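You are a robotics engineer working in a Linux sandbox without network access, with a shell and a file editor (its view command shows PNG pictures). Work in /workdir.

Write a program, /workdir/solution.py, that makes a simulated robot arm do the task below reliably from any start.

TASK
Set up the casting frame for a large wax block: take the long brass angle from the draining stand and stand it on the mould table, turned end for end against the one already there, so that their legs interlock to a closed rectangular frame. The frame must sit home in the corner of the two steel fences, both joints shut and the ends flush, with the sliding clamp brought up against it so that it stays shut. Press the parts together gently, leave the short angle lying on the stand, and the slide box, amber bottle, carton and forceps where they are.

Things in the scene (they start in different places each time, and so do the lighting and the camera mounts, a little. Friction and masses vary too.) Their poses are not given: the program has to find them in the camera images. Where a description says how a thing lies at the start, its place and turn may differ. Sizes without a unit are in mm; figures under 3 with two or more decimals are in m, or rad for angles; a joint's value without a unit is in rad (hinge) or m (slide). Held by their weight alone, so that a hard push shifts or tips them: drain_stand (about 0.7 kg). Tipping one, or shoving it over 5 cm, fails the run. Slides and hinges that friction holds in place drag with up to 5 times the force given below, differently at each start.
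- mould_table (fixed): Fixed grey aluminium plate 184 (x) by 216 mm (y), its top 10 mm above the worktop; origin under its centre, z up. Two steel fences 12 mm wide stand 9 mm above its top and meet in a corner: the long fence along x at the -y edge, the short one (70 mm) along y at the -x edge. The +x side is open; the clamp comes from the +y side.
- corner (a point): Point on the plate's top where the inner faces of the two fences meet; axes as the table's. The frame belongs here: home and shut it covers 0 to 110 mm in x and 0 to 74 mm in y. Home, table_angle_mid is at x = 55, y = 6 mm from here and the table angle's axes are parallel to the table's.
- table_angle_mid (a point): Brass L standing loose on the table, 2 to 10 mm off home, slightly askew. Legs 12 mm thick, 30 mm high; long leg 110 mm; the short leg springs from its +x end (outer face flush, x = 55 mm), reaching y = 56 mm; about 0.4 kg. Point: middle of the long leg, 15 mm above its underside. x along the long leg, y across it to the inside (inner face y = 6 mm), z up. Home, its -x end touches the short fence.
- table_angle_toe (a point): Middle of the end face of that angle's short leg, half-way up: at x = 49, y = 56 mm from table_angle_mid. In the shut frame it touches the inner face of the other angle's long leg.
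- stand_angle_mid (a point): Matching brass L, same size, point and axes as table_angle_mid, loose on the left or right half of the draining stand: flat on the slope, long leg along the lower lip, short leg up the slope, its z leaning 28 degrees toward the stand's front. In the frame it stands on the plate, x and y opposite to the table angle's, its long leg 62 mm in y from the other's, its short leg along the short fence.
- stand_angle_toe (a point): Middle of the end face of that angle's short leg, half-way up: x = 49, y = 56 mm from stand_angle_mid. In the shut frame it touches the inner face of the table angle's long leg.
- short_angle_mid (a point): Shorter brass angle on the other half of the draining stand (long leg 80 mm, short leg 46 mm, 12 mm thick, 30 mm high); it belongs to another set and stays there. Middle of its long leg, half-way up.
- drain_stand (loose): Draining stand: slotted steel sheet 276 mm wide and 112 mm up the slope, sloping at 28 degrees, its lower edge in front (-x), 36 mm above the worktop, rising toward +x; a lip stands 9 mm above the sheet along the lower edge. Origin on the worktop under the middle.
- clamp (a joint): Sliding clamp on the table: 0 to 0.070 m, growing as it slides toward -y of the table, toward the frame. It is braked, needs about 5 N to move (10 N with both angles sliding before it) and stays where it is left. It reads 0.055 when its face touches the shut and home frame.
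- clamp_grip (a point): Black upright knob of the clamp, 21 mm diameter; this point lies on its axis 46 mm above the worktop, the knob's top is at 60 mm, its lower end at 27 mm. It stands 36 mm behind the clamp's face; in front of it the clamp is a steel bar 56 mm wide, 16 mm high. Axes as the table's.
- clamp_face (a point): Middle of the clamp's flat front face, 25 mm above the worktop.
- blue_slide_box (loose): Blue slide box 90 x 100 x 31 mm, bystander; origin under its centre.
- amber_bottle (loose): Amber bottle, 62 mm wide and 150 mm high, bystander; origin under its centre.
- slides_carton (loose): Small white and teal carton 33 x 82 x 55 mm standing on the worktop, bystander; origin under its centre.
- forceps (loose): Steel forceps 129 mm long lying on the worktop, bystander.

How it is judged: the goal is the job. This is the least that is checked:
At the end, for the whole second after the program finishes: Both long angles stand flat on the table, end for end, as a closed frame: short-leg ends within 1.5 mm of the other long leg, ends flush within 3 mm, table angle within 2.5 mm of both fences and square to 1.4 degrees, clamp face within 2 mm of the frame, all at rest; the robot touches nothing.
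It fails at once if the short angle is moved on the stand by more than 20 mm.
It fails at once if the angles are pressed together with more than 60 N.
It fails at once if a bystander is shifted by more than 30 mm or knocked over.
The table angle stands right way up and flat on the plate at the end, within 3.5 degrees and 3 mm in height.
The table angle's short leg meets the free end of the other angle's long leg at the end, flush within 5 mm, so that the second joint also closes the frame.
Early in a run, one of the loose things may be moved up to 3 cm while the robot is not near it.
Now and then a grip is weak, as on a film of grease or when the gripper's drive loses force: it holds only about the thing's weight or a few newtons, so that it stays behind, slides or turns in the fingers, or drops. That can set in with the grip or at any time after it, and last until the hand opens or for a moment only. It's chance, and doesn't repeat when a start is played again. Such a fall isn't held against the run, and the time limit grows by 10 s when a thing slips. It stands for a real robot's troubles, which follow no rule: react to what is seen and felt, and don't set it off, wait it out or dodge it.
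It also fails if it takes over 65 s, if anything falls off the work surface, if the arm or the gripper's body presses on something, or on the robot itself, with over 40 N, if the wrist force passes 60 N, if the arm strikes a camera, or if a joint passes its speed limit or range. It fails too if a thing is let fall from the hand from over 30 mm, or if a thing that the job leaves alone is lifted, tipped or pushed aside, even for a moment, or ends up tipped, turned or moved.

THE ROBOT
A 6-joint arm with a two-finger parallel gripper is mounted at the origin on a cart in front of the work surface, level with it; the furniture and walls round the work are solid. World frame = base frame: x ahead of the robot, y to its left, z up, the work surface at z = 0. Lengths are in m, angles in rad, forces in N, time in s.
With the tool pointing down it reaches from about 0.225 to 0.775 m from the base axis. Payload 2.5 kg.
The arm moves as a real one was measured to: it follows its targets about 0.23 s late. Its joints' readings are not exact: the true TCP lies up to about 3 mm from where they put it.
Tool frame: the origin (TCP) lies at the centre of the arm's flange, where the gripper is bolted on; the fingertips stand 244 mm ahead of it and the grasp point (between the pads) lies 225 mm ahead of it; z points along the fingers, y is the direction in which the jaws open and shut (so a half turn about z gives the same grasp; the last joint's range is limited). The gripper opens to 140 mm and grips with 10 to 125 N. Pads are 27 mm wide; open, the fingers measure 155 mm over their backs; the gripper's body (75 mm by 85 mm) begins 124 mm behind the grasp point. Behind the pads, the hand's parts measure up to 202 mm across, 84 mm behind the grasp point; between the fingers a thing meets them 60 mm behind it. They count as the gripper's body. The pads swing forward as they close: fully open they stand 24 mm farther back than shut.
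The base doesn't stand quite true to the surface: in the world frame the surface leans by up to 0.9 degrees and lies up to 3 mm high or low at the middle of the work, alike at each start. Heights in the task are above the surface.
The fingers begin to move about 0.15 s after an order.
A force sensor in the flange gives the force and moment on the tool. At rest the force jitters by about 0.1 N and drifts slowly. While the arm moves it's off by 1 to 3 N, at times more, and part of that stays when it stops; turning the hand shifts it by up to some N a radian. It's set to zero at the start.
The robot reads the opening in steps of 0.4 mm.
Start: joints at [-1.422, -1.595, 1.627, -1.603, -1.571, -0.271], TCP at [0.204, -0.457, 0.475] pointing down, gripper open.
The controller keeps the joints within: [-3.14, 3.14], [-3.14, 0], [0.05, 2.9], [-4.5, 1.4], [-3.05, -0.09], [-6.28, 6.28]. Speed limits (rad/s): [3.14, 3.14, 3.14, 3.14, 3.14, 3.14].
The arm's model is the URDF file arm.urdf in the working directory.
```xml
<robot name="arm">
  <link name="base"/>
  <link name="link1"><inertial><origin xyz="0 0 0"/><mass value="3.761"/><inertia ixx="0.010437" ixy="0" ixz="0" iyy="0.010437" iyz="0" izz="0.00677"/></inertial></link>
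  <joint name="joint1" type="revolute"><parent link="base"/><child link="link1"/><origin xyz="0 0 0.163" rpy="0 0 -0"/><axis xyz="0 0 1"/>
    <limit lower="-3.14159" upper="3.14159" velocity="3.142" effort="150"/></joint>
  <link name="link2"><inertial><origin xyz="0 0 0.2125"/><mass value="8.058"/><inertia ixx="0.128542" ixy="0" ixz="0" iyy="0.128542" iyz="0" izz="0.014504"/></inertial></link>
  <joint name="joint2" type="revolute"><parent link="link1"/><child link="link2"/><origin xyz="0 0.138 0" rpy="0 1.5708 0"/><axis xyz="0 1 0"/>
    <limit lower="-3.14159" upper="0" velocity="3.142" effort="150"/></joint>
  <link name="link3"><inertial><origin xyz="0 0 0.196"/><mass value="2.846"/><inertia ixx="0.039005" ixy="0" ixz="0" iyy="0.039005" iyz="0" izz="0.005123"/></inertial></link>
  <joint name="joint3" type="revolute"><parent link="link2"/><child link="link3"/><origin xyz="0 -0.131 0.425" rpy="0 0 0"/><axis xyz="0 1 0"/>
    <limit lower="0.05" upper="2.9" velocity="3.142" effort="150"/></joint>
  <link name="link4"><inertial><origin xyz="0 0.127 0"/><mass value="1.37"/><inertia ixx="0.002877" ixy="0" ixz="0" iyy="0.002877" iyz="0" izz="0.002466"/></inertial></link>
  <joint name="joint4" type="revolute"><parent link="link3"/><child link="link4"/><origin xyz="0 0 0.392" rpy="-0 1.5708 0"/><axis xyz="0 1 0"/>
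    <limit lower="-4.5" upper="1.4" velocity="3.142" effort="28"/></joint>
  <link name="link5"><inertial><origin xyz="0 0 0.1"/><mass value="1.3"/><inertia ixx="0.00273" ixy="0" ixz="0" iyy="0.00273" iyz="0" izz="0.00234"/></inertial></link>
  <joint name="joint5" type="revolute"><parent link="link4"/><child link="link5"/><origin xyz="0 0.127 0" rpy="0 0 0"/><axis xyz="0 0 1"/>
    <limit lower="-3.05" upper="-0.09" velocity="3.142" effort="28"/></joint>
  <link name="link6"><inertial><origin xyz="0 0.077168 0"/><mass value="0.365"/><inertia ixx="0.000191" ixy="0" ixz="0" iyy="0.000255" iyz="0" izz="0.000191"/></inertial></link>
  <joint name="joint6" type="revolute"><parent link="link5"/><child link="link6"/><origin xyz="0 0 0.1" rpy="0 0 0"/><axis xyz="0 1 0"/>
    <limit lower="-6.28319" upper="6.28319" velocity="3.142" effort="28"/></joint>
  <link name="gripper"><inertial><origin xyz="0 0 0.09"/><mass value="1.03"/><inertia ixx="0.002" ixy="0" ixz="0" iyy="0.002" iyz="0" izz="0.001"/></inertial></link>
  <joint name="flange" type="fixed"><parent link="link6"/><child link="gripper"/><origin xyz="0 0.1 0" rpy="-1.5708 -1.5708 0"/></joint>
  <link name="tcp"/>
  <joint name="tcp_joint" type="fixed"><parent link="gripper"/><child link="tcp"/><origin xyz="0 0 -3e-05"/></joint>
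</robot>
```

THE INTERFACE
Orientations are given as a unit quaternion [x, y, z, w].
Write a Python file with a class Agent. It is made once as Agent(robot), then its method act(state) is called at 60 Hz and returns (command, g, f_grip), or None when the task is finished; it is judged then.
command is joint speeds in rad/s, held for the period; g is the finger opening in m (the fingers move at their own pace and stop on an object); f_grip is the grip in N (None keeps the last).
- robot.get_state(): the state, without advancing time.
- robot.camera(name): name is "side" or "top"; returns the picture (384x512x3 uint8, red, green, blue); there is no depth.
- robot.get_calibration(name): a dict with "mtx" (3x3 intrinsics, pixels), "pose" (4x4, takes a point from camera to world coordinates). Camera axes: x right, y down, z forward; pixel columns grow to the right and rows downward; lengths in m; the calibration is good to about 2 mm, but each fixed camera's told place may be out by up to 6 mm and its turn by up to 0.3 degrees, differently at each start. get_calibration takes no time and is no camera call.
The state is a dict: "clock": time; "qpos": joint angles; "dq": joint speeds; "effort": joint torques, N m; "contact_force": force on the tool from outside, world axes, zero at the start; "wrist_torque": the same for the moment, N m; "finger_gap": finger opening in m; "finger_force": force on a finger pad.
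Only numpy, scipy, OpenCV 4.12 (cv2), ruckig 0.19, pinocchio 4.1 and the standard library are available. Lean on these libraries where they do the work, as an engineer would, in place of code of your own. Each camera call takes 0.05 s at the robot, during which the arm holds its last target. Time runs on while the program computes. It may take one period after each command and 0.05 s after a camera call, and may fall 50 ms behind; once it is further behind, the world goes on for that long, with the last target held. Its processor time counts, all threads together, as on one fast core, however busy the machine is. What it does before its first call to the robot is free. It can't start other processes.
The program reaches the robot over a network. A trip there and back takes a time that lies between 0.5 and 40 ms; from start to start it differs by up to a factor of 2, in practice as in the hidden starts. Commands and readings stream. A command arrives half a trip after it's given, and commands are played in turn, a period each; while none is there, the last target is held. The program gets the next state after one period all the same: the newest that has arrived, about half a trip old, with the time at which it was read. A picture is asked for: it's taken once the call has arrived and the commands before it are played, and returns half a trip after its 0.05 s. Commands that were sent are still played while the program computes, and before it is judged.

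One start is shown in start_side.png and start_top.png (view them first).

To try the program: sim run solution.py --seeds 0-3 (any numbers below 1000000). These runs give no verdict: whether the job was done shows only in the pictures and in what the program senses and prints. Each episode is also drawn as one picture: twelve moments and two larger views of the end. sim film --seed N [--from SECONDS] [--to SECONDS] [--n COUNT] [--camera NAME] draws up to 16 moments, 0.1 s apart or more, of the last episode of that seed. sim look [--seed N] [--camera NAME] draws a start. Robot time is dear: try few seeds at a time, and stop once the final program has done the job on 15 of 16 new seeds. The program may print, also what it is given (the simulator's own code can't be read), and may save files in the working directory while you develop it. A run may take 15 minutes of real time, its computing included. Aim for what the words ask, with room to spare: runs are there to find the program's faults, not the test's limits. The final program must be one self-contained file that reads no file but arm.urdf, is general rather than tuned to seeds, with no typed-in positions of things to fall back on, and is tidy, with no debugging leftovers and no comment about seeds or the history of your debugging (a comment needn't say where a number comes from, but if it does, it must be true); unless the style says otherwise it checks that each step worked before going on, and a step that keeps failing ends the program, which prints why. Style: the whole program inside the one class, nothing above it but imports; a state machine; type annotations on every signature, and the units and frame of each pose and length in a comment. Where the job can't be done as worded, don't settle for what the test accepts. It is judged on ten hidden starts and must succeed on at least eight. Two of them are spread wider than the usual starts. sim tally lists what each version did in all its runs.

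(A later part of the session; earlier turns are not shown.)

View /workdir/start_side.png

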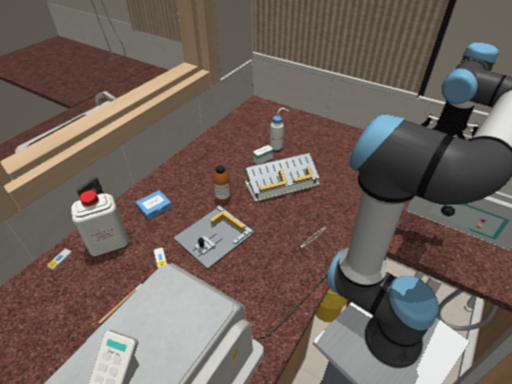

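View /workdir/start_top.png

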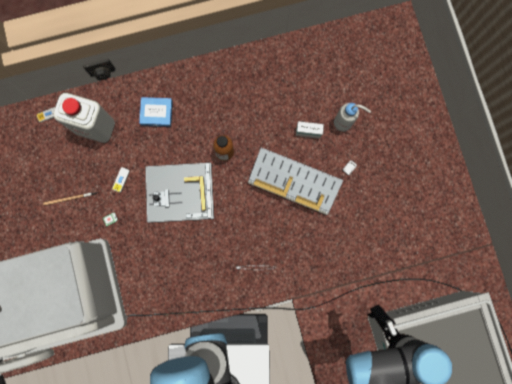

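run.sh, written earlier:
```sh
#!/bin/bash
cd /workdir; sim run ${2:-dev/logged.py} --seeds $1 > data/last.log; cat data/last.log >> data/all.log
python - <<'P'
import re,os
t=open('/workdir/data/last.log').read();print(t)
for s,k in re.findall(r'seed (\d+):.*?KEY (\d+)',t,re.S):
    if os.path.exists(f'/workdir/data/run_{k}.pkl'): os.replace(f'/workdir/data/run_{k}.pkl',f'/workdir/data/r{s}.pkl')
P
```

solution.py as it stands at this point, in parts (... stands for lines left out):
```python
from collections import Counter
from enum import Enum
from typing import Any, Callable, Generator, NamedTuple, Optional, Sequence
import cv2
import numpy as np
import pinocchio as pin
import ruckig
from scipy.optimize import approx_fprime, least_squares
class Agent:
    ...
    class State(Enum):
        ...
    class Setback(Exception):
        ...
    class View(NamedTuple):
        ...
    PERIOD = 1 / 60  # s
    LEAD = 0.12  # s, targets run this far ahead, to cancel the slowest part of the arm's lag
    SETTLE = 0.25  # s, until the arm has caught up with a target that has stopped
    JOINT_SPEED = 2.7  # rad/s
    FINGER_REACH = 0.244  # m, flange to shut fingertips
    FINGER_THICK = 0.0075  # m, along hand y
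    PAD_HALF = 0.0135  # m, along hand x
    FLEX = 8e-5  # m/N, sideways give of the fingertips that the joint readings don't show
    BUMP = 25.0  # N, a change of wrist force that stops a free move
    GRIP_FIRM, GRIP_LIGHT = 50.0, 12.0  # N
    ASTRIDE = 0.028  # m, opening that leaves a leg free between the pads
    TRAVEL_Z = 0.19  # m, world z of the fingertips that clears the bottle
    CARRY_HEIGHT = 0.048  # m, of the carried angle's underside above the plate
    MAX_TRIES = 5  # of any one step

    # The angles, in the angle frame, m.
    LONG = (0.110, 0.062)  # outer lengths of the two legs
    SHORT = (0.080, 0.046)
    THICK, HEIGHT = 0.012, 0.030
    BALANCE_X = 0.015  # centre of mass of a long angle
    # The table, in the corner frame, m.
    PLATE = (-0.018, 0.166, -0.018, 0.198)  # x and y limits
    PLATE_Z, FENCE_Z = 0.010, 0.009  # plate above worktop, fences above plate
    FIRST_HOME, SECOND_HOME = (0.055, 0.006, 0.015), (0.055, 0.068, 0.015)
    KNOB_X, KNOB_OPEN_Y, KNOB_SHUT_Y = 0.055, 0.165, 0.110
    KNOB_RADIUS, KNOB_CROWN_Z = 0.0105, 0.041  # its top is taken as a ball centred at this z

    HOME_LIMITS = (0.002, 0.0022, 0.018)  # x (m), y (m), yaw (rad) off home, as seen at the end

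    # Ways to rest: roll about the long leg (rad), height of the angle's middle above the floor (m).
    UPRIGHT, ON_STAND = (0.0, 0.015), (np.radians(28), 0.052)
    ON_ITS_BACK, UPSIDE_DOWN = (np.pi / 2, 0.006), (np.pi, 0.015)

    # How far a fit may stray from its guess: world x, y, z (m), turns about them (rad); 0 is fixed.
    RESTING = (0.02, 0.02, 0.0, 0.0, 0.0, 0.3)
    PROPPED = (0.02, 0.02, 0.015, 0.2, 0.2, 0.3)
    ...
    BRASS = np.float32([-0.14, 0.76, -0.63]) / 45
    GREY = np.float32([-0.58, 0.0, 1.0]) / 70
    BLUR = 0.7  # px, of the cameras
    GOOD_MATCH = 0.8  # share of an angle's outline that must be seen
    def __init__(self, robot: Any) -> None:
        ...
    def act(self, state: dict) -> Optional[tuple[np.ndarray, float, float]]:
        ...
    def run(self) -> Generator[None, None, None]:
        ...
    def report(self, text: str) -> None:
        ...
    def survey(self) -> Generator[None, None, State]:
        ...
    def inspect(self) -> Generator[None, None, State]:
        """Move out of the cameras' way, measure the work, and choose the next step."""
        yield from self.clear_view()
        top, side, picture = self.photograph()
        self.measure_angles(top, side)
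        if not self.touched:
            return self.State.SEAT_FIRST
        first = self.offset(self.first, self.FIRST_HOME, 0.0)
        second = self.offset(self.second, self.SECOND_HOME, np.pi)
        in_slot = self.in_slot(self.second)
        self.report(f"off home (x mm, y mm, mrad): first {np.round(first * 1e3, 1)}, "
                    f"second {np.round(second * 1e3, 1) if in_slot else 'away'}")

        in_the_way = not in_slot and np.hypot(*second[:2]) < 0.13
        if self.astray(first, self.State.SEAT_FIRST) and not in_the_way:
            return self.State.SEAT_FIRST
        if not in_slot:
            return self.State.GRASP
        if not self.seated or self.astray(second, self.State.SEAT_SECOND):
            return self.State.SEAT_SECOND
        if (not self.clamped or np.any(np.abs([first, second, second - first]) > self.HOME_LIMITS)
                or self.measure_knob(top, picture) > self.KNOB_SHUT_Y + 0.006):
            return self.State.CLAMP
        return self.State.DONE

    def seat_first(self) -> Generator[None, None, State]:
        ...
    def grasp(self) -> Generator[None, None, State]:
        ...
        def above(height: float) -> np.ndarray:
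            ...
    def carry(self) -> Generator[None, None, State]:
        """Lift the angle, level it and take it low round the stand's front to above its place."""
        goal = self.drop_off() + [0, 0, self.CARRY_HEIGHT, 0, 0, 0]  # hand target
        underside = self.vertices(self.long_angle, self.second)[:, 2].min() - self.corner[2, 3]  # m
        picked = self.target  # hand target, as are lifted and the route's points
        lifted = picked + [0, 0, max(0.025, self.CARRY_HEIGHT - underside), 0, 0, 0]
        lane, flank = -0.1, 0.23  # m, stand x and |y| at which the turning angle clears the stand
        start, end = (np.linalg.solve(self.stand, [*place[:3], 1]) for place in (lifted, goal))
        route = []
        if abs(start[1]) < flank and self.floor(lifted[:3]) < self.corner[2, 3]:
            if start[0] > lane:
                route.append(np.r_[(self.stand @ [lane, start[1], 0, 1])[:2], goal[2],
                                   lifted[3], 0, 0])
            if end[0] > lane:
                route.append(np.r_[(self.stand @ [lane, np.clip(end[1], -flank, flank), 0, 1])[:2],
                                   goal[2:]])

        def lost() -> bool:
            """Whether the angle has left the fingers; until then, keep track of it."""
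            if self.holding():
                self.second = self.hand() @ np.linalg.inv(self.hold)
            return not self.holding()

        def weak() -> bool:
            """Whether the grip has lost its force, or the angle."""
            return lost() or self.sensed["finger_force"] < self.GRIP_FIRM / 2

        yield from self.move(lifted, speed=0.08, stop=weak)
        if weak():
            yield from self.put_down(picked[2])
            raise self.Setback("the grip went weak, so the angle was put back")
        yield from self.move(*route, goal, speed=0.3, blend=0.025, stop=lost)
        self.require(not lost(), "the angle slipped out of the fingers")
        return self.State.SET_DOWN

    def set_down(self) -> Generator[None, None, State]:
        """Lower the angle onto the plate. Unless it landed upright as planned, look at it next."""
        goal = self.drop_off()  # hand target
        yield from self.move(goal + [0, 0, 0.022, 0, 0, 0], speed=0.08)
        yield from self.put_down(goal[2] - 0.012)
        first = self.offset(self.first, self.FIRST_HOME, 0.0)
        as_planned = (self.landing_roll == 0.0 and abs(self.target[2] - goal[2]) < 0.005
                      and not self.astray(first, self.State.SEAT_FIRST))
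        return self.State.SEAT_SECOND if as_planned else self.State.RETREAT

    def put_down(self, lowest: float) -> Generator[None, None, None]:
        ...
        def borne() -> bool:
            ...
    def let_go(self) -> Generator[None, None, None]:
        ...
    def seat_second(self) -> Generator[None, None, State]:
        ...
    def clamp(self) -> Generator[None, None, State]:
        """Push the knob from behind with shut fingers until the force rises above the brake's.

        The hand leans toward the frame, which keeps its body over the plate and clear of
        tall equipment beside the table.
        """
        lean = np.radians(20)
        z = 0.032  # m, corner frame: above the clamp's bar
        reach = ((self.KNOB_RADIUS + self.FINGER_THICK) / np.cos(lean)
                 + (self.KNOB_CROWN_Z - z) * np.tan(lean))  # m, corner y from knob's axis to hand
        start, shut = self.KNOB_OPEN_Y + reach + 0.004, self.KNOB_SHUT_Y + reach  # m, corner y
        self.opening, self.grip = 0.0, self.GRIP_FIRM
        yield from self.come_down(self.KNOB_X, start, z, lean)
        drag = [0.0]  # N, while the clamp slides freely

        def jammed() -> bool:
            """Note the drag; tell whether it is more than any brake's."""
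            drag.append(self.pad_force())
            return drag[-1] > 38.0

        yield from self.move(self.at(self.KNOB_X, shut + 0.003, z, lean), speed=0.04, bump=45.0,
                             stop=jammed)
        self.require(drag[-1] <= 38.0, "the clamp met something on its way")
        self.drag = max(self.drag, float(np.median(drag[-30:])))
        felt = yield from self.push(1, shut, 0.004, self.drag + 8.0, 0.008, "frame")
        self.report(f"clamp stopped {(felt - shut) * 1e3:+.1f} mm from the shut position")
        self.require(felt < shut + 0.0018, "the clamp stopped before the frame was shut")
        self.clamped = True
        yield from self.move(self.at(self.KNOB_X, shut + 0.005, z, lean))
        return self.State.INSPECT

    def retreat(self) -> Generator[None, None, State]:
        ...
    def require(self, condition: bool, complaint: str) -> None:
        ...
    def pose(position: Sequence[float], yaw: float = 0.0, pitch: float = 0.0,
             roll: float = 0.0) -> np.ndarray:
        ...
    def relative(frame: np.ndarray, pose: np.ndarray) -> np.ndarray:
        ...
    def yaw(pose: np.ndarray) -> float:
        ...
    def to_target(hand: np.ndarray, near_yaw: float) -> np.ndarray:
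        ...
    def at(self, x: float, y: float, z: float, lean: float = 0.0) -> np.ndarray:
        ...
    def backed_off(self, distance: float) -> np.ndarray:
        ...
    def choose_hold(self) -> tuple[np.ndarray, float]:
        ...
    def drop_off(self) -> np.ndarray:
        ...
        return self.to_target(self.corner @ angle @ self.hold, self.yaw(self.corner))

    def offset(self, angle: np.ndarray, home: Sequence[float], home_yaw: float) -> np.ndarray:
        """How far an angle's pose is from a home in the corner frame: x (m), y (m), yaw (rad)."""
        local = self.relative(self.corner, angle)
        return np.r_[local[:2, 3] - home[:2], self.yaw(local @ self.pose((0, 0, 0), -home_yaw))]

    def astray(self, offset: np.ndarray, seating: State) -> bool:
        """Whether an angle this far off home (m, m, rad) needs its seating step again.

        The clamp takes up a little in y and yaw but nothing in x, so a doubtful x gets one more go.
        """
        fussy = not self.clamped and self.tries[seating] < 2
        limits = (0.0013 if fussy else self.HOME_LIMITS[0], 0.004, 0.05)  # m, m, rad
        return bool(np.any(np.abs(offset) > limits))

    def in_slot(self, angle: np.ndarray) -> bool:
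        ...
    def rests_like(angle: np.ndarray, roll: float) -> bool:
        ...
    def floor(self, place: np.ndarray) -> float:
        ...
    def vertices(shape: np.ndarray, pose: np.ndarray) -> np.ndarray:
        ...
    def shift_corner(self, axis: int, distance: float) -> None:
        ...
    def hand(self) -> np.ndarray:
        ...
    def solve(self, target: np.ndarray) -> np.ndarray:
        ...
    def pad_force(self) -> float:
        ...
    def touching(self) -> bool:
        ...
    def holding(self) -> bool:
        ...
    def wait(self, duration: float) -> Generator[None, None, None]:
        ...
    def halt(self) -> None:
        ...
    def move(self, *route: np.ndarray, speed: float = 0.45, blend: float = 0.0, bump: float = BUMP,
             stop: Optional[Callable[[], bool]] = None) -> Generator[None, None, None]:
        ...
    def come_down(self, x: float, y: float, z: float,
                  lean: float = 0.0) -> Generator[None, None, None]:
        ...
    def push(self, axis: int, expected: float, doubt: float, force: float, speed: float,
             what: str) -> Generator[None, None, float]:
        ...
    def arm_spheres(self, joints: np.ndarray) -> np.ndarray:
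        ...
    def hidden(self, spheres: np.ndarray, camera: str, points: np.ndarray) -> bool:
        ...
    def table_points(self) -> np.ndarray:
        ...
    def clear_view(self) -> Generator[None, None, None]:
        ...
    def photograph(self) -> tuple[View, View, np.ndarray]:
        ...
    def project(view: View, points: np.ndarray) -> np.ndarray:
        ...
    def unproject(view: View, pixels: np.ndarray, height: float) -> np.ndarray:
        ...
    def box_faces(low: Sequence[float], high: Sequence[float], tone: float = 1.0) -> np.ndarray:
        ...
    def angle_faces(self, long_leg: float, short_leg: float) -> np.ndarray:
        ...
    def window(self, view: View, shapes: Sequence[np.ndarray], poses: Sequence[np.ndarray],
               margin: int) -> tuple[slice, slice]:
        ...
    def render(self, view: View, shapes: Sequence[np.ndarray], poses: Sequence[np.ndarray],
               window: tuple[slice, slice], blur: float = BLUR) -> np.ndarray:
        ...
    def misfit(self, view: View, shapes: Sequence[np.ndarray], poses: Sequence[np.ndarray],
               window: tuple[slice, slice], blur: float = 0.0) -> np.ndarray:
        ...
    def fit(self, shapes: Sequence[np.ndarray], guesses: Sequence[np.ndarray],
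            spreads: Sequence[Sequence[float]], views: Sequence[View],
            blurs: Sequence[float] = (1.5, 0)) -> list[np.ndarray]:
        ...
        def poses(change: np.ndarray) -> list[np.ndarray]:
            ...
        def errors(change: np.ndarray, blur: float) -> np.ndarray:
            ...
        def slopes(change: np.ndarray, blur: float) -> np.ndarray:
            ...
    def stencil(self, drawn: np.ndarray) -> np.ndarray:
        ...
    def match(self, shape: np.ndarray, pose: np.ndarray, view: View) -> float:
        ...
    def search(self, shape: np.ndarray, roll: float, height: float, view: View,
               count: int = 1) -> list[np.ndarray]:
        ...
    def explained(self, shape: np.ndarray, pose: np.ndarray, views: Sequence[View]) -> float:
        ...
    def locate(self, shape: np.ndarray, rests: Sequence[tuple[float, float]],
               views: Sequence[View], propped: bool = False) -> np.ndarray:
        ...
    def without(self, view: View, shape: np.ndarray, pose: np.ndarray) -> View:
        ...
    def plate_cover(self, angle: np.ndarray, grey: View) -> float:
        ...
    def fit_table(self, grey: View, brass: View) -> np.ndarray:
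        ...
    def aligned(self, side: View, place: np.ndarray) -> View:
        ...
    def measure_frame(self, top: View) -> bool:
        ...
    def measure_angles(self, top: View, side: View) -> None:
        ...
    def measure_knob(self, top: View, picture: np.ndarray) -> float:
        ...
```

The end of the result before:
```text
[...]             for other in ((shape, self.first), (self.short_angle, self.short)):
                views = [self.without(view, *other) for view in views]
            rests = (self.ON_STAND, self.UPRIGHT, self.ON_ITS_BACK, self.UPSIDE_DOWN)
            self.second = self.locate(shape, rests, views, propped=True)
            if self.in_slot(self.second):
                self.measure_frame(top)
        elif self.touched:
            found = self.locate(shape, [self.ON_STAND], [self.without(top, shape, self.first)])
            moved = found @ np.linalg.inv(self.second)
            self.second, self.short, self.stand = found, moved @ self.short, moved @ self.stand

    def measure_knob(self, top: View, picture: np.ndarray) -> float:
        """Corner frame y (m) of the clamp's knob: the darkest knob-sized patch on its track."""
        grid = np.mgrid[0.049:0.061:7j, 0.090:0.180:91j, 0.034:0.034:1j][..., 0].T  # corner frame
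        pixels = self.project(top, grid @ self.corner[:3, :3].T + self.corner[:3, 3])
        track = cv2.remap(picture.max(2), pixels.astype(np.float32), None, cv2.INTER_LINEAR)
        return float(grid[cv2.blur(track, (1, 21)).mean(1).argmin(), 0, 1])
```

```bash
cd /workdir && cat dev/offline.py dev/clear.py dev/kin.py; ls data | head -100; ls data | wc -l
```

```text
import sys,pickle,time,numpy as np,cv2
sys.path.insert(0,'/workdir')
from solution import Agent
np.set_printoptions(precision=2,suppress=True,linewidth=200)
class Fake:
    def __init__(s,d): s.d=d
    def get_state(s): return s.d['state']
    def get_calibration(s,n): return s.d[n+'_cal']
    def camera(s,n): return s.d[n][0]
def load(s):
    if s<100: return pickle.load(open(f'data/s{s}.pkl','rb'))
    d=pickle.load(open('data/s0.pkl','rb'));d['top']=[cv2.imread(f'data/looks/{s}.png')[...,::-1]];return d
if __name__=='__main__':
  for s in [*range(16),*range(100,148)]:
    a=Agent(Fake(load(s)));c0=a.cameras['side']['pose'][:3,3].copy();t=time.time()
    try:
        for _ in a.survey():pass
    except a.Setback as e: print(s,'SETBACK',e);continue
    t=time.time()-t;top,side,pic=a.photograph();m=lambda p,v:round(a.match(a.long_angle,p,v),2)
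    o=a.offset(a.first,a.FIRST_HOME,0)*1e3;k=a.measure_knob(top,pic)
    out=[s,'%.2fs'%t,a.corner[:2,3],'A',o,m(a.first,top),'knob %.1f'%(k*1e3),'B',a.second[:2,3],round(np.degrees(a.yaw(a.second))),m(a.second,top),'stand',a.stand[:2,3]]
    if s<100:
        a.touched=True;b=a.second;t=time.time();a.measure_angles(top,side)
        out+=['side',(a.cameras['side']['pose'][:3,3]-c0)[:2]*1e3,m(a.first,side),m(a.second,side),'dB',(a.second-b)[:3,3]*1e3,'%.2fs'%(time.time()-t)]
    print(*out)
import sys;sys.path.insert(0,'/workdir/dev')
from offline import *
rng=np.random.default_rng(1);d=load(0)
obst={'microtome':(np.float32([[.482,.371],[.212,.29],[.05,.83],[.32,.91]]),.27),'bath':(np.float32([[.24,-.46],[.35,-.84],[0,-.94],[-.11,-.56]]),.22)}
def dist(P,poly,h):
    e=np.roll(poly,-1,0)-poly;n=np.c_[e[:,1],-e[:,0]]/np.linalg.norm(e,axis=1)[:,None]
    if ((poly.mean(0)-poly[0])@n[0])>0:n=-n
    return np.maximum(((P[:,None,:2]-poly)*n).sum(2).max(1),P[:,2]-h)
prof=[(0,7.5,13.5),(65,12,13.5),(89,30,18),(143,50,38),(170,63,38),(205,45,40),(244,40,40)]
H=np.array([(sx*t,sy*w,z) for z,w,t in prof for sx in(-1,1) for sy in(-1,1)])/1e3
class K(Agent):
    def report(s,t):pass
    def holding(s):return True
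res={};info={}
for n in range(500):
    a=K(Fake(d));U=rng.uniform
    ty=U(-.45,.45);tc=np.array([U(.46,.68),U(.1,.35)]);sy=U(-.8,.55);sc=np.array([U(.39,.65),U(-.37,-.12)])
    a.corner=a.pose((*tc,.01),ty)@a.pose((-.074,-.09,0))
    pl=np.array([(a.corner@[x,y,0,1])[:3] for x in np.linspace(-.018,.166,6) for y in np.linspace(-.018,.198,6)])
    if np.linalg.norm(tc-sc)<.29 or dist(pl,*obst['microtome']).min()<.015: continue
    a.first=a.corner@a.pose(a.FIRST_HOME);a.stand=a.pose((*sc,0),sy)
    a.second=a.stand@a.pose((0,rng.choice([-.075,.075]),.052),-np.pi/2,roll=np.radians(28))
    def drive(g,name):
        a.machine=g;k=0
        while a.act(dict(a.sensed,qpos=a.joints.copy(),finger_gap=.009 if a.opening==0 else .03,finger_force=50*(a.opening==0))):
            k+=1
            if k%4: continue
            T=a.hand();P=(H+np.sign(H)*[0,a.opening/2,0])@T[:3,:3].T+T[:3,3];S=a.arm_spheres(a.joints).reshape(10,10,4)[:,2:8].reshape(-1,4)
            for o,(p,h) in obst.items():
                c=min(dist(P,p,h).min(),(dist(S,p,h)-S[:,3]).min());res.setdefault((name,o),{});r=res[name,o];info[name,o,n]=info.get((name,o,n)) if c>=r.get(n,9) else (round(c*1e3),tc,round(ty,2),(a.relative(a.corner,T)[:3,3]*1e3).round(),'hand' if dist(P,p,h).min()==c else 'wrist',round(dist(pl,p,h).min()*1e3));r[n]=min(r.get(n,9),c)
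    drive(a.clear_view(),'view1');drive(a.come_down(.07,.045,.012),'A');a.touched=True;drive(a.move(a.at(.0135,.025,.005)),'A');drive(a.move(a.at(.14,.013,.005)),'A')
    drive(a.clear_view(),'view2');drive(a.grasp(),'grasp');drive(a.carry(),'carry');a.opening=.028;drive(a.move(a.at(.0255,.075,.015)),'B');a.second=a.corner@a.pose(a.SECOND_HOME,np.pi);drive(a.clear_view(),'view3');a.opening=0;drive(a.come_down(.055,.1915,.032,np.radians(20)),'clamp');drive(a.move(a.at(.055,.137,.032,np.radians(20))),'clamp');drive(a.clear_view(),'view4')
for k,r in res.items(): v=np.array(list(r.values()))*1e3;print(k,len(v),'min %.0f  p2 %.0f  n<0: %d'%(v.min(),np.percentile(v,2),(v<0).sum()))

for k,v in info.items():
    if v[0]<0 and k[0] in('clamp','B'):print(k[0],*v)
# kinematic dry run of the routes over a wide spread of layouts, with an ideal arm
import sys;sys.path.insert(0,'/workdir/dev')
from offline import *
rng=np.random.default_rng(0);d=load(0)
class K(Agent):
    def report(s,t):pass
    def holding(s):return True
    def weakless(s):pass
worst=[]
for n in range(900):
    a=K(Fake(d));U=rng.uniform
    ty=U(-.5,.5);tc=np.array([U(.47,.70),U(0,.36)]);sy=U(-.85,.6);sc=np.array([U(.40,.70),U(-.30,-.10)])
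    if np.linalg.norm(tc-sc)<.29: continue
    a.corner=a.pose((*tc,.01),ty)@a.pose((-.074,-.09,0));a.first=a.corner@a.pose(a.FIRST_HOME);a.stand=a.pose((*sc,0),sy)
    a.second=a.stand@a.pose((0,rng.choice([-.075,.075]),.052),-np.pi/2,roll=np.radians(28));B0=a.second
    Q=[];E=[];sat=0
    def drive(g):
        global sat
        a.machine=g
        while True:
            st=dict(a.sensed,qpos=a.joints.copy(),finger_gap=.009 if a.opening==0 else .03,finger_force=50*(a.opening==0))
            r=a.act(st)
            if r is None:return
            sat+=abs(r[0]).max()>2.69;Q.append(a.joints)
            T=a.target+a.LEAD*a.velocity;a.sensed=dict(st,qpos=a.joints);E.append(np.linalg.norm(a.hand()[:3,3]-T[:3]))
    try:
        drive(a.clear_view());drive(a.come_down(.07,.04,.012));a.touched=True;drive(a.move(a.at(.14,.013,.005)))
        drive(a.clear_view());v=a.target[:2].copy();drive(a.grasp());drive(a.carry());a.second=a.corner@a.pose(a.SECOND_HOME,np.pi);drive(a.clear_view());drive(a.come_down(.055,.187,.03))
        a.second=B0;drive(a.clear_view());a.second=a.stand@a.pose((-.1,0,.015),1.);drive(a.clear_view())
    except a.Setback as e: print('SETBACK',e,tc,sc,ty,sy);continue
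    Q=np.array(Q);worst.append([*Q.min(0),*Q.max(0),max(E)*1e3,sat])
    if Q[:,2].max()>2.75 or max(E)>.01: print(tc,round(ty,2),'B',B0[:2,3],round(sy,2),'view',v,'q3',Q[:,2].max().round(2),'err mm',round(max(E)*1e3),'sat',sat)
w=np.array(worst);print(len(w),w[:,:6].min(0),w[:,6:].max(0))
all.log
avg.npy
cap.log
exp1.pkl
final.log
final2.log
final3.log
last.log
looks
r0.pkl
r1.pkl
r10.pkl
r100.pkl
r11.pkl
r116.pkl
r117.pkl
r12.pkl
r128.pkl
r14.pkl
r2.pkl
r2007.pkl
r3.pkl
r4.pkl
r5.pkl
r6.pkl
r7.pkl
r8.pkl
r9.pkl
s0.pkl
s1.pkl
s10.pkl
s11.pkl
s12.pkl
s13.pkl
s14.pkl
s15.pkl
s2.pkl
s3.pkl
s4.pkl
s5.pkl
s6.pkl
s7.pkl
s8.pkl
s9.pkl
44
```

```bash
cd /workdir && export OMP_NUM_THREADS=1; ls data/looks | head -3; sim look --seed 3001 --camera top; cat > dev/layout.py <<'E'
import sys;sys.path.insert(0,'/workdir/dev')
from offline import *
import os
out={}
for s in [*range(16),*range(100,148),3001]:
    a=Agent(Fake(load(s)))
    for _ in a.survey():pass
    out[s]=(a.corner,a.stand,a.second,a.short,a.first)
    e=np.linalg.solve(a.stand,a.corner@[.048,.073,0,1])
    print(s,'slot in stand',(e[:2]*1e3).round(),'rel yaw',round(np.degrees(a.yaw(a.relative(a.stand,a.corner)))),'B y',round(a.relative(a.stand,a.second)[1,3]*1e3),'stand',a.stand[:2,3])
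pickle.dump(out,open('data/layouts.pkl','wb'))
E
ls -t *.png pics | head
```

```text
100.png
101.png
102.png
picture: /workdir/pics/look_78.png
start_side.png
start_top.png

pics:
look_78.png
part_2_3001.png
m.png
look_77.png
look_76.png
look_75.png
```

```bash
cd /workdir && export OMP_NUM_THREADS=1; cp pics/look_78.png data/looks/3001.png; python -c "
import cv2;print(cv2.imread('data/looks/3001.png').shape,cv2.imread('data/looks/100.png').shape)"; python dev/layout.py
```

View /workdir/pics/look_78.png

```text
(384, 512, 3) (384, 512, 3)
0 slot in stand [ -1. 293.] rel yaw -3 B y -70 stand [ 0.56 -0.24]
1 slot in stand [-97. 435.] rel yaw 45 B y 68 stand [ 0.47 -0.2 ]
2 slot in stand [-163.  344.] rel yaw 24 B y -68 stand [ 0.47 -0.27]
3 slot in stand [-226.  306.] rel yaw 36 B y 69 stand [ 0.53 -0.3 ]
4 slot in stand [-32. 325.] rel yaw 3 B y -72 stand [ 0.46 -0.2 ]
5 slot in stand [ -9. 352.] rel yaw 3 B y -69 stand [ 0.44 -0.19]
6 slot in stand [-14. 331.] rel yaw 11 B y -68 stand [ 0.49 -0.29]
7 slot in stand [ -3. 359.] rel yaw 15 B y 68 stand [ 0.46 -0.27]
8 slot in stand [ 14. 361.] rel yaw 28 B y -69 stand [ 0.5  -0.26]
9 slot in stand [-100.  233.] rel yaw 40 B y -71 stand [ 0.59 -0.23]
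10 slot in stand [-285.  285.] rel yaw 22 B y -71 stand [ 0.56 -0.28]
11 slot in stand [-62. 329.] rel yaw -6 B y 65 stand [ 0.56 -0.21]
12 slot in stand [-38. 456.] rel yaw -6 B y -69 stand [ 0.56 -0.18]
13 slot in stand [-138.  384.] rel yaw 3 B y -68 stand [ 0.56 -0.27]
14 slot in stand [ 52. 352.] rel yaw 8 B y -65 stand [ 0.56 -0.12]
15 slot in stand [-110.  342.] rel yaw 20 B y -65 stand [ 0.45 -0.23]
100 slot in stand [154. 514.] rel yaw -25 B y 66 stand [ 0.48 -0.26]
101 slot in stand [104. 331.] rel yaw 10 B y -68 stand [ 0.4  -0.23]
102 slot in stand [167. 376.] rel yaw -29 B y -69 stand [ 0.47 -0.24]
103 slot in stand [-54. 306.] rel yaw 34 B y -64 stand [ 0.49 -0.13]
104 slot in stand [ 98. 362.] rel yaw -30 B y 66 stand [ 0.62 -0.14]
105 slot in stand [-88. 270.] rel yaw 6 B y 66 stand [ 0.57 -0.19]
106 slot in stand [213. 375.] rel yaw -12 B y 67 stand [ 0.45 -0.19]
107 slot in stand [-15. 296.] rel yaw 20 B y -70 stand [ 0.48 -0.17]
108 slot in stand [-112.  412.] rel yaw 9 B y -69 stand [ 0.59 -0.26]
109 slot in stand [-161.  357.] rel yaw 15 B y 70 stand [ 0.6  -0.23]
110 slot in stand [ -4. 321.] rel yaw 21 B y 67 stand [ 0.4  -0.25]
111 slot in stand [-84. 274.] rel yaw 36 B y -67 stand [ 0.52 -0.26]
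112 slot in stand [141. 441.] rel yaw -21 B y -67 stand [ 0.5  -0.22]
113 slot in stand [ -5. 385.] rel yaw 20 B y 67 stand [ 0.48 -0.22]
114 slot in stand [ 99. 278.] rel yaw 15 B y -64 stand [ 0.41 -0.23]
115 slot in stand [-30. 269.] rel yaw 1 B y -65 stand [ 0.59 -0.17]
116 slot in stand [122. 561.] rel yaw 19 B y -65 stand [ 0.41 -0.27]
117 slot in stand [-206.  101.] rel yaw 22 B y 69 stand [ 0.65 -0.18]
118 slot in stand [194. 310.] rel yaw -31 B y -65 stand [ 0.49 -0.2 ]
119 slot in stand [-49. 326.] rel yaw -6 B y 69 stand [ 0.6  -0.16]
120 slot in stand [-177.  276.] rel yaw 17 B y -69 stand [ 0.6  -0.13]
121 slot in stand [ 42. 266.] rel yaw 14 B y -67 stand [ 0.5 -0.2]
122 slot in stand [ -7. 266.] rel yaw 10 B y 71 stand [ 0.57 -0.21]
123 slot in stand [ 35. 293.] rel yaw -10 B y -67 stand [ 0.58 -0.26]
124 slot in stand [138. 383.] rel yaw 13 B y 72 stand [ 0.43 -0.3 ]
125 slot in stand [-32. 405.] rel yaw -8 B y 66 stand [ 0.56 -0.31]
126 slot in stand [-122.  323.] rel yaw 32 B y 66 stand [ 0.57 -0.18]
127 slot in stand [ 85. 283.] rel yaw 27 B y -70 stand [ 0.4 -0.2]
128 slot in stand [195. 370.] rel yaw -19 B y 67 stand [ 0.45 -0.2 ]
129 slot in stand [-18. 265.] rel yaw 12 B y -71 stand [ 0.57 -0.12]
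130 slot in stand [ 24. 414.] rel yaw 4 B y 68 stand [ 0.59 -0.23]
131 slot in stand [-31. 269.] rel yaw 11 B y -67 stand [ 0.49 -0.16]
132 slot in stand [-115.  267.] rel yaw 39 B y 66 stand [ 0.55 -0.15]
133 slot in stand [-88. 342.] rel yaw 14 B y 68 stand [ 0.49 -0.17]
134 slot in stand [-236.  354.] rel yaw 40 B y -72 stand [ 0.57 -0.3 ]
135 slot in stand [-135.  277.] rel yaw 55 B y 67 stand [ 0.54 -0.28]
136 slot in stand [-187.  364.] rel yaw 31 B y 67 stand [ 0.47 -0.27]
137 slot in stand [ 11. 337.] rel yaw -14 B y 64 stand [ 0.6  -0.28]
138 slot in stand [-22. 346.] rel yaw 35 B y -66 stand [ 0.52 -0.13]
139 slot in stand [-67. 274.] rel yaw -5 B y 68 stand [ 0.62 -0.15]
140 slot in stand [-184.  250.] rel yaw 23 B y -70 stand [ 0.58 -0.22]
141 slot in stand [-178.  237.] rel yaw 21 B y 66 stand [ 0.57 -0.16]
142 slot in stand [-96. 342.] rel yaw 40 B y 71 stand [ 0.44 -0.15]
143 slot in stand [-193.  487.] rel yaw 28 B y 69 stand [ 0.59 -0.29]
144 slot in stand [-22. 427.] rel yaw 2 B y 68 stand [ 0.5  -0.21]
145 slot in stand [-232.  229.] rel yaw 24 B y -64 stand [ 0.63 -0.22]
146 slot in stand [-168.  316.] rel yaw 17 B y 69 stand [ 0.56 -0.26]
147 slot in stand [-154.  286.] rel yaw 36 B y 68 stand [ 0.58 -0.21]
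3001 slot in stand [231. 165.] rel yaw -10 B y 69 stand [ 0.46 -0.13]
```

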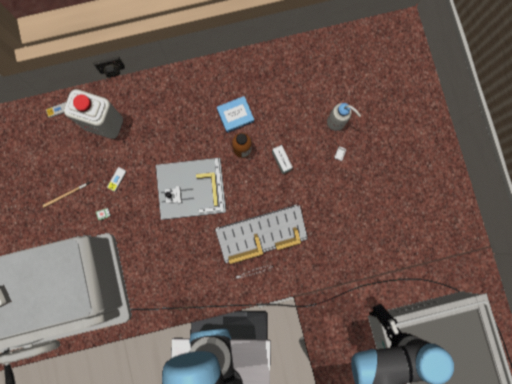

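```bash
cd /workdir && export OMP_NUM_THREADS=1; cp solution.py dev/v4.py; grep -E "off home|seed|setback|clamp stopped" data/final3.log | head -70
python - <<'E'
s=open('solution.py').read()
def rep(a,b):
    global s
    assert s.count(a)==1,a
    s=s.replace(a,b)
rep("CARRY_HEIGHT = 0.048  # m, of the carried angle's underside above the plate",
    "CARRY_HEIGHT = 0.055  # m, of the carried angle's underside above the plate: clears the knob\n    STAND_TOP = 0.089  # m, of the stand's back edge above the worktop")
rep('''        first = self.offset(self.first, self.FIRST_HOME, 0.0)
        second = self.offset(self.second, self.SECOND_HOME, np.pi)
        in_slot''','''        first, second = self.off_home()
        in_slot''')
rep('''        first = self.offset(self.first, self.FIRST_HOME, 0.0)
        as_planned = (self.landing_roll == 0.0 and abs(self.target[2] - goal[2]) < 0.005
                      and not self.astray(first, self.State.SEAT_FIRST))''','''        as_planned = (self.landing_roll == 0.0 and abs(self.target[2] - goal[2]) < 0.005
                      and not self.astray(self.off_home()[0], self.State.SEAT_FIRST))''')
rep('''    def astray(self''','''    def off_home(self) -> np.ndarray:
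        """Offsets (m, m, rad; corner frame) of the first and the second angle, as two rows.

        The first cannot lie inside the short fence, so a small negative x is the camera's error.
        """
        offsets = np.array([self.offset(self.first, self.FIRST_HOME, 0.0),
                            self.offset(self.second, self.SECOND_HOME, np.pi)])
        offsets[:, 0] -= np.clip(offsets[0, 0], -0.0025, 0.0)
        return offsets

    def astray(self''')
rep("yield from self.move(self.at(self.KNOB_X, shut + 0.005, z, lean))\n","yield from self.move(self.at(self.KNOB_X, shut + 0.005, z, lean), bump=np.inf)\n")
rep('''        """Lift the angle, level it and take it low round the stand's front to above its place."""
''','''        """Lift the angle, level it and take it to above its place.

        The way leads low round the stand's front, and over the stand only if the place is behind it.
        """
''')
rep('''        route = []
        if abs(start[1]) < flank and self.floor(lifted[:3]) < self.corner[2, 3]:
            if start[0] > lane:
                route.append(np.r_[(self.stand @ [lane, start[1], 0, 1])[:2], goal[2],
                                   lifted[3], 0, 0])
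''','''        route, low = [], goal[2]  # m, world z
        if end[0] > lane and abs(end[1]) < flank:
            goal[2] += self.STAND_TOP + 0.02 - self.PLATE_Z - self.CARRY_HEIGHT
        if start[0] < 0.1 and abs(start[1]) < flank and self.floor(lifted[:3]) < self.corner[2, 3]:
            if start[0] > lane:
                route.append(np.r_[(self.stand @ [lane, start[1], 0, 1])[:2], low, lifted[3], 0, 0])
''')
rep("The way leads low round the stand's front, and over the stand only if the place is behind it.","The way leads low round the stand's front, and over the stand if the place is behind it.")
open('solution.py','w').write(s)
E
awk 'length>100' solution.py
cat > dev/carryclear.py <<'E'
# clearance of the carried angle and the hand from the stand, short angle, knob and first angle
import sys;sys.path.insert(0,'/workdir/dev')
from offline import *
if len(sys.argv)>1: Agent=__import__(sys.argv[1]).Agent
rng=np.random.default_rng(1);d=load(0)
def box(P,T,lo,hi):
    Q=(P-T[:3,3])@T[:3,:3];q=np.maximum(lo-Q,Q-hi)
    return (np.linalg.norm(np.maximum(q,0),axis=1)+np.minimum(q.max(1),0)).min()
def pts(lo,hi): return np.stack(np.meshgrid(*[np.linspace(l,h,max(2,int((h-l)/.006))) for l,h in zip(lo,hi)]),-1).reshape(-1,3)
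L=np.vstack([pts((-.055,-.006,-.015),(.055,.006,.015)),pts((.043,.006,-.015),(.055,.056,.015))])
prof=[(0,7.5,13.5),(30,10,13.5),(65,12,13.5),(89,30,18),(143,50,38)]
H=np.array([(sx*t,sy*(w+6),z) for z,w,t in prof for sx in(-1,1) for sy in(-1,1)])/1e3
class K(Agent):
    def report(s,t):pass
    def holding(s):return True
A=np.array;res=[]
for n in range(900):
    a=K(Fake(d));U=rng.uniform
    ty=U(-.5,.5);tc=A([U(.44,.72),U(-.05,.35)]);sy=U(-.85,.6);sc=A([U(.39,.68),U(-.35,-.08)])
    a.corner=a.pose((*tc,.01),ty)@a.pose((-.074,-.09,0));a.first=a.corner@a.pose(a.FIRST_HOME);a.stand=a.pose((*sc,0),sy)
    pl=pts((-.018,-.018,0),(.166,.198,0))@a.corner[:3,:3].T+a.corner[:3,3]
    gap=box(pl,a.stand,A([-.005,-.138,-1]),A([.1,.138,1]))
    if gap<.01 or gap>.15: continue
    side=rng.choice([-.069,.069])
    a.second=a.stand@a.pose((0,side,.052),-np.pi/2,roll=np.radians(28));B0=a.second
    S=a.stand@a.pose((0,-side,.052),-np.pi/2,roll=np.radians(28));sheet=a.stand@a.pose((0,0,.052),-np.pi/2,roll=np.radians(28))
    c=dict(stand=9,short=9,knob=9,first=9)
    def drive(g,check):
        a.machine=g;k=0
        while a.act(dict(a.sensed,qpos=a.joints.copy(),finger_gap=.009 if a.opening==0 else .03,finger_force=50*(a.opening==0))):
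            k+=1
            if not check or k%2 or k<25: continue
            T=a.hand();B=T@np.linalg.inv(a.hold);P=np.vstack([L@B[:3,:3].T+B[:3,3],H@T[:3,:3].T+T[:3,3]])
            for nm,v in (('stand',box(P,sheet,A([-.138,-.008,-.1]),A([.138,.106,-.006]))),
                         ('short',min(box(P,S,A([-.04,-.006,-.015]),A([.04,.006,.015])),box(P,S,A([.028,0,-.015]),A([.04,.04,.015])))),
                         ('knob',box(P,a.corner,A([.044,.154,0]),A([.066,.176,.05]))),('first',box(P,a.corner,A([0,0,0]),A([.11,.062,.03])))): c[nm]=min(c[nm],v)
    try: drive(a.clear_view(),0);a.touched=True;drive(a.grasp(),0);drive(a.carry(),1)
    except a.Setback as e: print('SETBACK',e,tc,sc);continue
    e=np.linalg.solve(a.stand,a.corner@[.048,.073,0,1])[:2]
    res.append([*c.values(),*e])
r=A(res)*1e3;print(len(r),'min stand/short/knob/first',r[:,:4].min(0),'n<2',(r[:,:4]<2).sum(0));print(r[np.argsort(r[:,:4].min(1))[:6]])
print('behind:',((r[:,4]>-100)&(abs(r[:,5])<230)).sum())
E
(python dev/carryclear.py v4 > /tmp/a.txt 2>&1 &  python dev/carryclear.py > /tmp/b.txt 2>&1; wait); echo OLD; cat /tmp/a.txt; echo NEW; cat /tmp/b.txt
```

```text
seed 3000: ran (53.76 s, 1.54 s of it while the program computed)
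     15.6 s  off home (x mm, y mm, mrad): first [-1.4  0.8 -5.1], second away
     24.0 s  off home (x mm, y mm, mrad): first [-1.5  0.8 -5.7], second away
     28.9 s  setback: the angle slipped out of the fingers
     31.0 s  off home (x mm, y mm, mrad): first [-1.6  0.8 -6.7], second away
     45.9 s  off home (x mm, y mm, mrad): first [-1.5  0.9 -7.3], second [-0.9  0.2 -7.5]
     50.2 s  clamp stopped +0.6 mm from the shut position
     52.3 s  off home (x mm, y mm, mrad): first [-1.5  0.9 -7. ], second [-0.9  0.3 -8. ]
seed 3001: ran (51.6 s, 1.37 s of it while the program computed)
     15.7 s  off home (x mm, y mm, mrad): first [-0.4  1.3 -6.1], second away
     23.5 s  setback: the hand bumped into something
     28.2 s  off home (x mm, y mm, mrad): first [-0.3  1.3 -4.6], second away
     43.5 s  off home (x mm, y mm, mrad): first [-0.3  1.   1.2], second [0.2 0.3 0.1]
     48.0 s  clamp stopped +0.4 mm from the shut position
     50.1 s  off home (x mm, y mm, mrad): first [-0.2  1.   2.2], second [ 0.2  0.2 -0. ]
seed 3002: ran (37.67 s, 0.69 s of it while the program computed)
     15.9 s  off home (x mm, y mm, mrad): first [-0.3  1.4 -4.8], second away
     29.9 s  off home (x mm, y mm, mrad): first [-0.3  1.1  1.1], second [0.  0.1 1.2]
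     34.2 s  clamp stopped +0.4 mm from the shut position
     36.2 s  off home (x mm, y mm, mrad): first [-0.3  1.1  1.1], second [0.  0.1 1. ]
seed 3003: ran (36.79 s, 0.7 s of it while the program computed)
     15.5 s  off home (x mm, y mm, mrad): first [ 0.2  1.6 -6.5], second away
     29.3 s  off home (x mm, y mm, mrad): first [0.3 1.2 4.6], second [0.7 0.5 3.5]
     33.4 s  clamp stopped +0.3 mm from the shut position
     35.3 s  off home (x mm, y mm, mrad): first [0.3 1.1 3.5], second [0.7 0.3 4.3]
seed 3004: ran (36.93 s, 0.59 s of it while the program computed)
     15.7 s  off home (x mm, y mm, mrad): first [-0.9  1.6 -6.6], second away
     29.3 s  off home (x mm, y mm, mrad): first [-0.8  1.5 -1.3], second [ 0.1  0.7 -6.3]
     33.5 s  clamp stopped +0.6 mm from the shut position
     35.4 s  off home (x mm, y mm, mrad): first [-0.8  1.6 -2.1], second [ 0.   0.6 -6.2]
seed 3005: ran (37.19 s, 0.71 s of it while the program computed)
     15.4 s  off home (x mm, y mm, mrad): first [ -0.7   1.5 -12.1], second away
     29.4 s  off home (x mm, y mm, mrad): first [-0.8  1.  -2.9], second [-0.2  0.5 -0.8]
     33.7 s  clamp stopped +0.5 mm from the shut position
     35.7 s  off home (x mm, y mm, mrad): first [-0.7  1.  -2.8], second [-0.2  0.5 -0.6]
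seed 3006: ran (37.47 s, 0.66 s of it while the program computed)
     15.6 s  off home (x mm, y mm, mrad): first [-0.9  1.6 -8.1], second away
     29.6 s  off home (x mm, y mm, mrad): first [-0.9  1.5 -3.4], second [ 0.4  0.8 -5.9]
     34.0 s  clamp stopped +0.4 mm from the shut position
     36.0 s  off home (x mm, y mm, mrad): first [-0.9  1.5 -3.5], second [ 0.4  0.6 -6.2]
seed 3007: ran (38.01 s, 0.65 s of it while the program computed)
     16.2 s  off home (x mm, y mm, mrad): first [-0.1  1.5 -9. ], second away
     30.0 s  off home (x mm, y mm, mrad): first [0.1 0.9 4.5], second [0.2 0.5 0.5]
     34.3 s  clamp stopped +0.3 mm from the shut position
     34.5 s  setback: the hand bumped into something
     36.5 s  off home (x mm, y mm, mrad): first [0.1 0.9 3.4], second [0.2 0.4 0.1]
seed 3000 drawn, picture: /workdir/pics/film_65_3000.png
seed 3001 drawn, picture: /workdir/pics/film_65_3001.png
seed 3002 drawn, picture: /workdir/pics/film_65_3002.png
seed 3003 drawn, picture: /workdir/pics/film_65_3003.png
seed 3004 drawn, picture: /workdir/pics/film_65_3004.png
seed 3005 drawn, picture: /workdir/pics/film_65_3005.png
seed 3006 drawn, picture: /workdir/pics/film_65_3006.png
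seed 3007 drawn, picture: /workdir/pics/film_65_3007.png
OLD
343 min stand/short/knob/first [-28.39  -6.    -1.93  17.86] n<2 [23 10  2  0]
[[-28.39  -5.95  66.42  17.99 189.14 102.39]
 [-28.38  -5.99  62.62  17.98 239.68 101.66]
 [-28.36  -5.82  63.74  17.99 277.8  116.73]
 [-28.34  -5.6   61.5   17.98 237.37  47.82]
 [-28.34  -5.54  65.62  17.98 228.97 -36.64]
 [-28.28  43.    65.35  17.97 239.57 132.61]]
behind: 34
NEW
343 min stand/short/knob/first [-0.06 12.48  5.13 24.93] n<2 [2 0 0 0]
[[ -0.06  32.08  85.67  60.26 233.32  46.55]
 [  0.75  43.    86.66  61.46 243.83  79.14]
 [  4.03  43.    85.46  62.37 198.93 102.67]
 [  4.16  32.2   86.63  63.22 232.16   3.28]
 [ 18.17  43.     5.13  24.99 117.62 310.1 ]
 [  6.24  43.    86.89  64.05 202.73 125.6 ]]
behind: 34
```

```bash
cd /workdir && export OMP_NUM_THREADS=1; python - <<'E'
s=open('solution.py').read()
def rep(a,b):
    global s
    assert s.count(a)==1,a
    s=s.replace(a,b)
rep('''        route, low = [], goal[2]  # m, world z
        if end[0] > lane and abs(end[1]) < flank:
            goal[2] += self.STAND_TOP + 0.02 - self.PLATE_Z - self.CARRY_HEIGHT
''','''        if end[0] > lane and abs(end[1]) < flank:
            goal[2] += self.STAND_TOP + 0.025 - self.PLATE_Z - self.CARRY_HEIGHT
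        route = []
''')
rep('''                route.append(np.r_[(self.stand @ [lane, start[1], 0, 1])[:2], low, lifted[3], 0, 0])
''','''                route.append(np.r_[(self.stand @ [lane, start[1], 0, 1])[:2], goal[2],
                                   lifted[3], 0, 0])
''')
rep("limits = (0.0013 if fussy","limits = (0.0015 if fussy")
rep('''    HOME_LIMITS = (0.002, 0.0022, 0.018)  # x (m), y (m), yaw (rad) off home, as seen at the end
''','''    # How far off home the camera may see the angles at the end: x (m), y (m), yaw (rad).
    # The finer check of y is where the clamp is felt to stop.
    HOME_LIMITS = (0.002, 0.0027, 0.018)
''')
open('solution.py','w').write(s)
E
awk 'length>100' solution.py; python dev/carryclear.py; grep -n "def carry" -A24 solution.py; cat dev/run.sh dev/standshift.py
```

```text
343 min stand/short/knob/first [14.61 12.48  5.13 24.93] n<2 [0 0 0 0]
[[ 18.17  43.     5.13  24.99 117.62 310.1 ]
 [ 18.17  43.    11.93  24.99 112.79 288.45]
 [ 18.17  12.48  61.78  24.99 267.84 249.27]
 [ 18.17  12.52  60.83  24.99 -19.05 307.19]
 [ 18.17  12.64  59.59  24.99  95.12 296.62]
 [ 18.17  12.65  60.06  24.99 109.75 292.58]]
behind: 34
298:    def carry(self) -> Generator[None, None, State]:
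299-        """Lift the angle, level it and take it to above its place.
300-
301-        The way leads low round the stand's front, and over the stand if the place is behind it.
302-        """
303-        goal = self.drop_off() + [0, 0, self.CARRY_HEIGHT, 0, 0, 0]  # hand target
304-        underside = self.vertices(self.long_angle, self.second)[:, 2].min() - self.corner[2, 3]  # m
305-        picked = self.target  # hand target, as are lifted and the route's points
306-        lifted = picked + [0, 0, max(0.025, self.CARRY_HEIGHT - underside), 0, 0, 0]
307-        lane, flank = -0.1, 0.23  # m, stand x and |y| at which the turning angle clears the stand
308-        start, end = (np.linalg.solve(self.stand, [*place[:3], 1]) for place in (lifted, goal))
309-        if end[0] > lane and abs(end[1]) < flank:
310-            goal[2] += self.STAND_TOP + 0.025 - self.PLATE_Z - self.CARRY_HEIGHT
311-        route = []
312-        if start[0] < 0.1 and abs(start[1]) < flank and self.floor(lifted[:3]) < self.corner[2, 3]:
313-            if start[0] > lane:
314-                route.append(np.r_[(self.stand @ [lane, start[1], 0, 1])[:2], goal[2],
315-                                   lifted[3], 0, 0])
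316-            if end[0] > lane:
317-                route.append(np.r_[(self.stand @ [lane, np.clip(end[1], -flank, flank), 0, 1])[:2],
318-                                   goal[2:]])
319-
320-        def lost() -> bool:
321-            """Whether the angle has left the fingers; until then, keep track of it."""
322-            if self.holding():
#!/bin/bash
cd /workdir; sim run ${2:-dev/logged.py} --seeds $1 > data/last.log; cat data/last.log >> data/all.log
python - <<'P'
import re,os
t=open('/workdir/data/last.log').read();print(t)
for s,k in re.findall(r'seed (\d+):.*?KEY (\d+)',t,re.S):
    if os.path.exists(f'/workdir/data/run_{k}.pkl'): os.replace(f'/workdir/data/run_{k}.pkl',f'/workdir/data/r{s}.pkl')
P
import sys;sys.path.insert(0,'/workdir/dev')
from offline import *
for s in sys.argv[1:]:
    L,S=pickle.load(open(f'data/r{s}.pkl','rb'));a=Agent(Fake(load(0)));out=[]
    ref=[d for d in S if d['touched']][0];v0=a.View(*ref['views'][0]);st=ref['stand']
    g=np.mgrid[.055:.115:30j,-.15:.15:150j,0:0:1j][...,0].T;g[...,2]=.035+.532*g[...,0]
    px=a.project(v0,g@st[:3,:3].T+st[:3,3]).astype('f4')
    R=lambda im:cv2.remap(im.astype('f4'),px,None,cv2.INTER_CUBIC)
    r0=R(S[0]['pic'][...,2])
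    for d in S[1:]:
        m=(R(d['views'][0][1])>.99).astype('u1')
        if m.mean()<.5: out.append('   hidden   ');continue
        try:
            _,W=cv2.findTransformECC(r0,R(d['pic'][...,2]),np.eye(2,3,dtype='f4'),cv2.MOTION_EUCLIDEAN,(3,60,1e-5),m,1)
            out.append('(%4.1f %4.1f %4.1f°)'%(*((W@[15,75,1]-[15,75])*2),np.degrees(W[1,0])))
        except cv2.error: out.append('?')
    print(s,*out)
```

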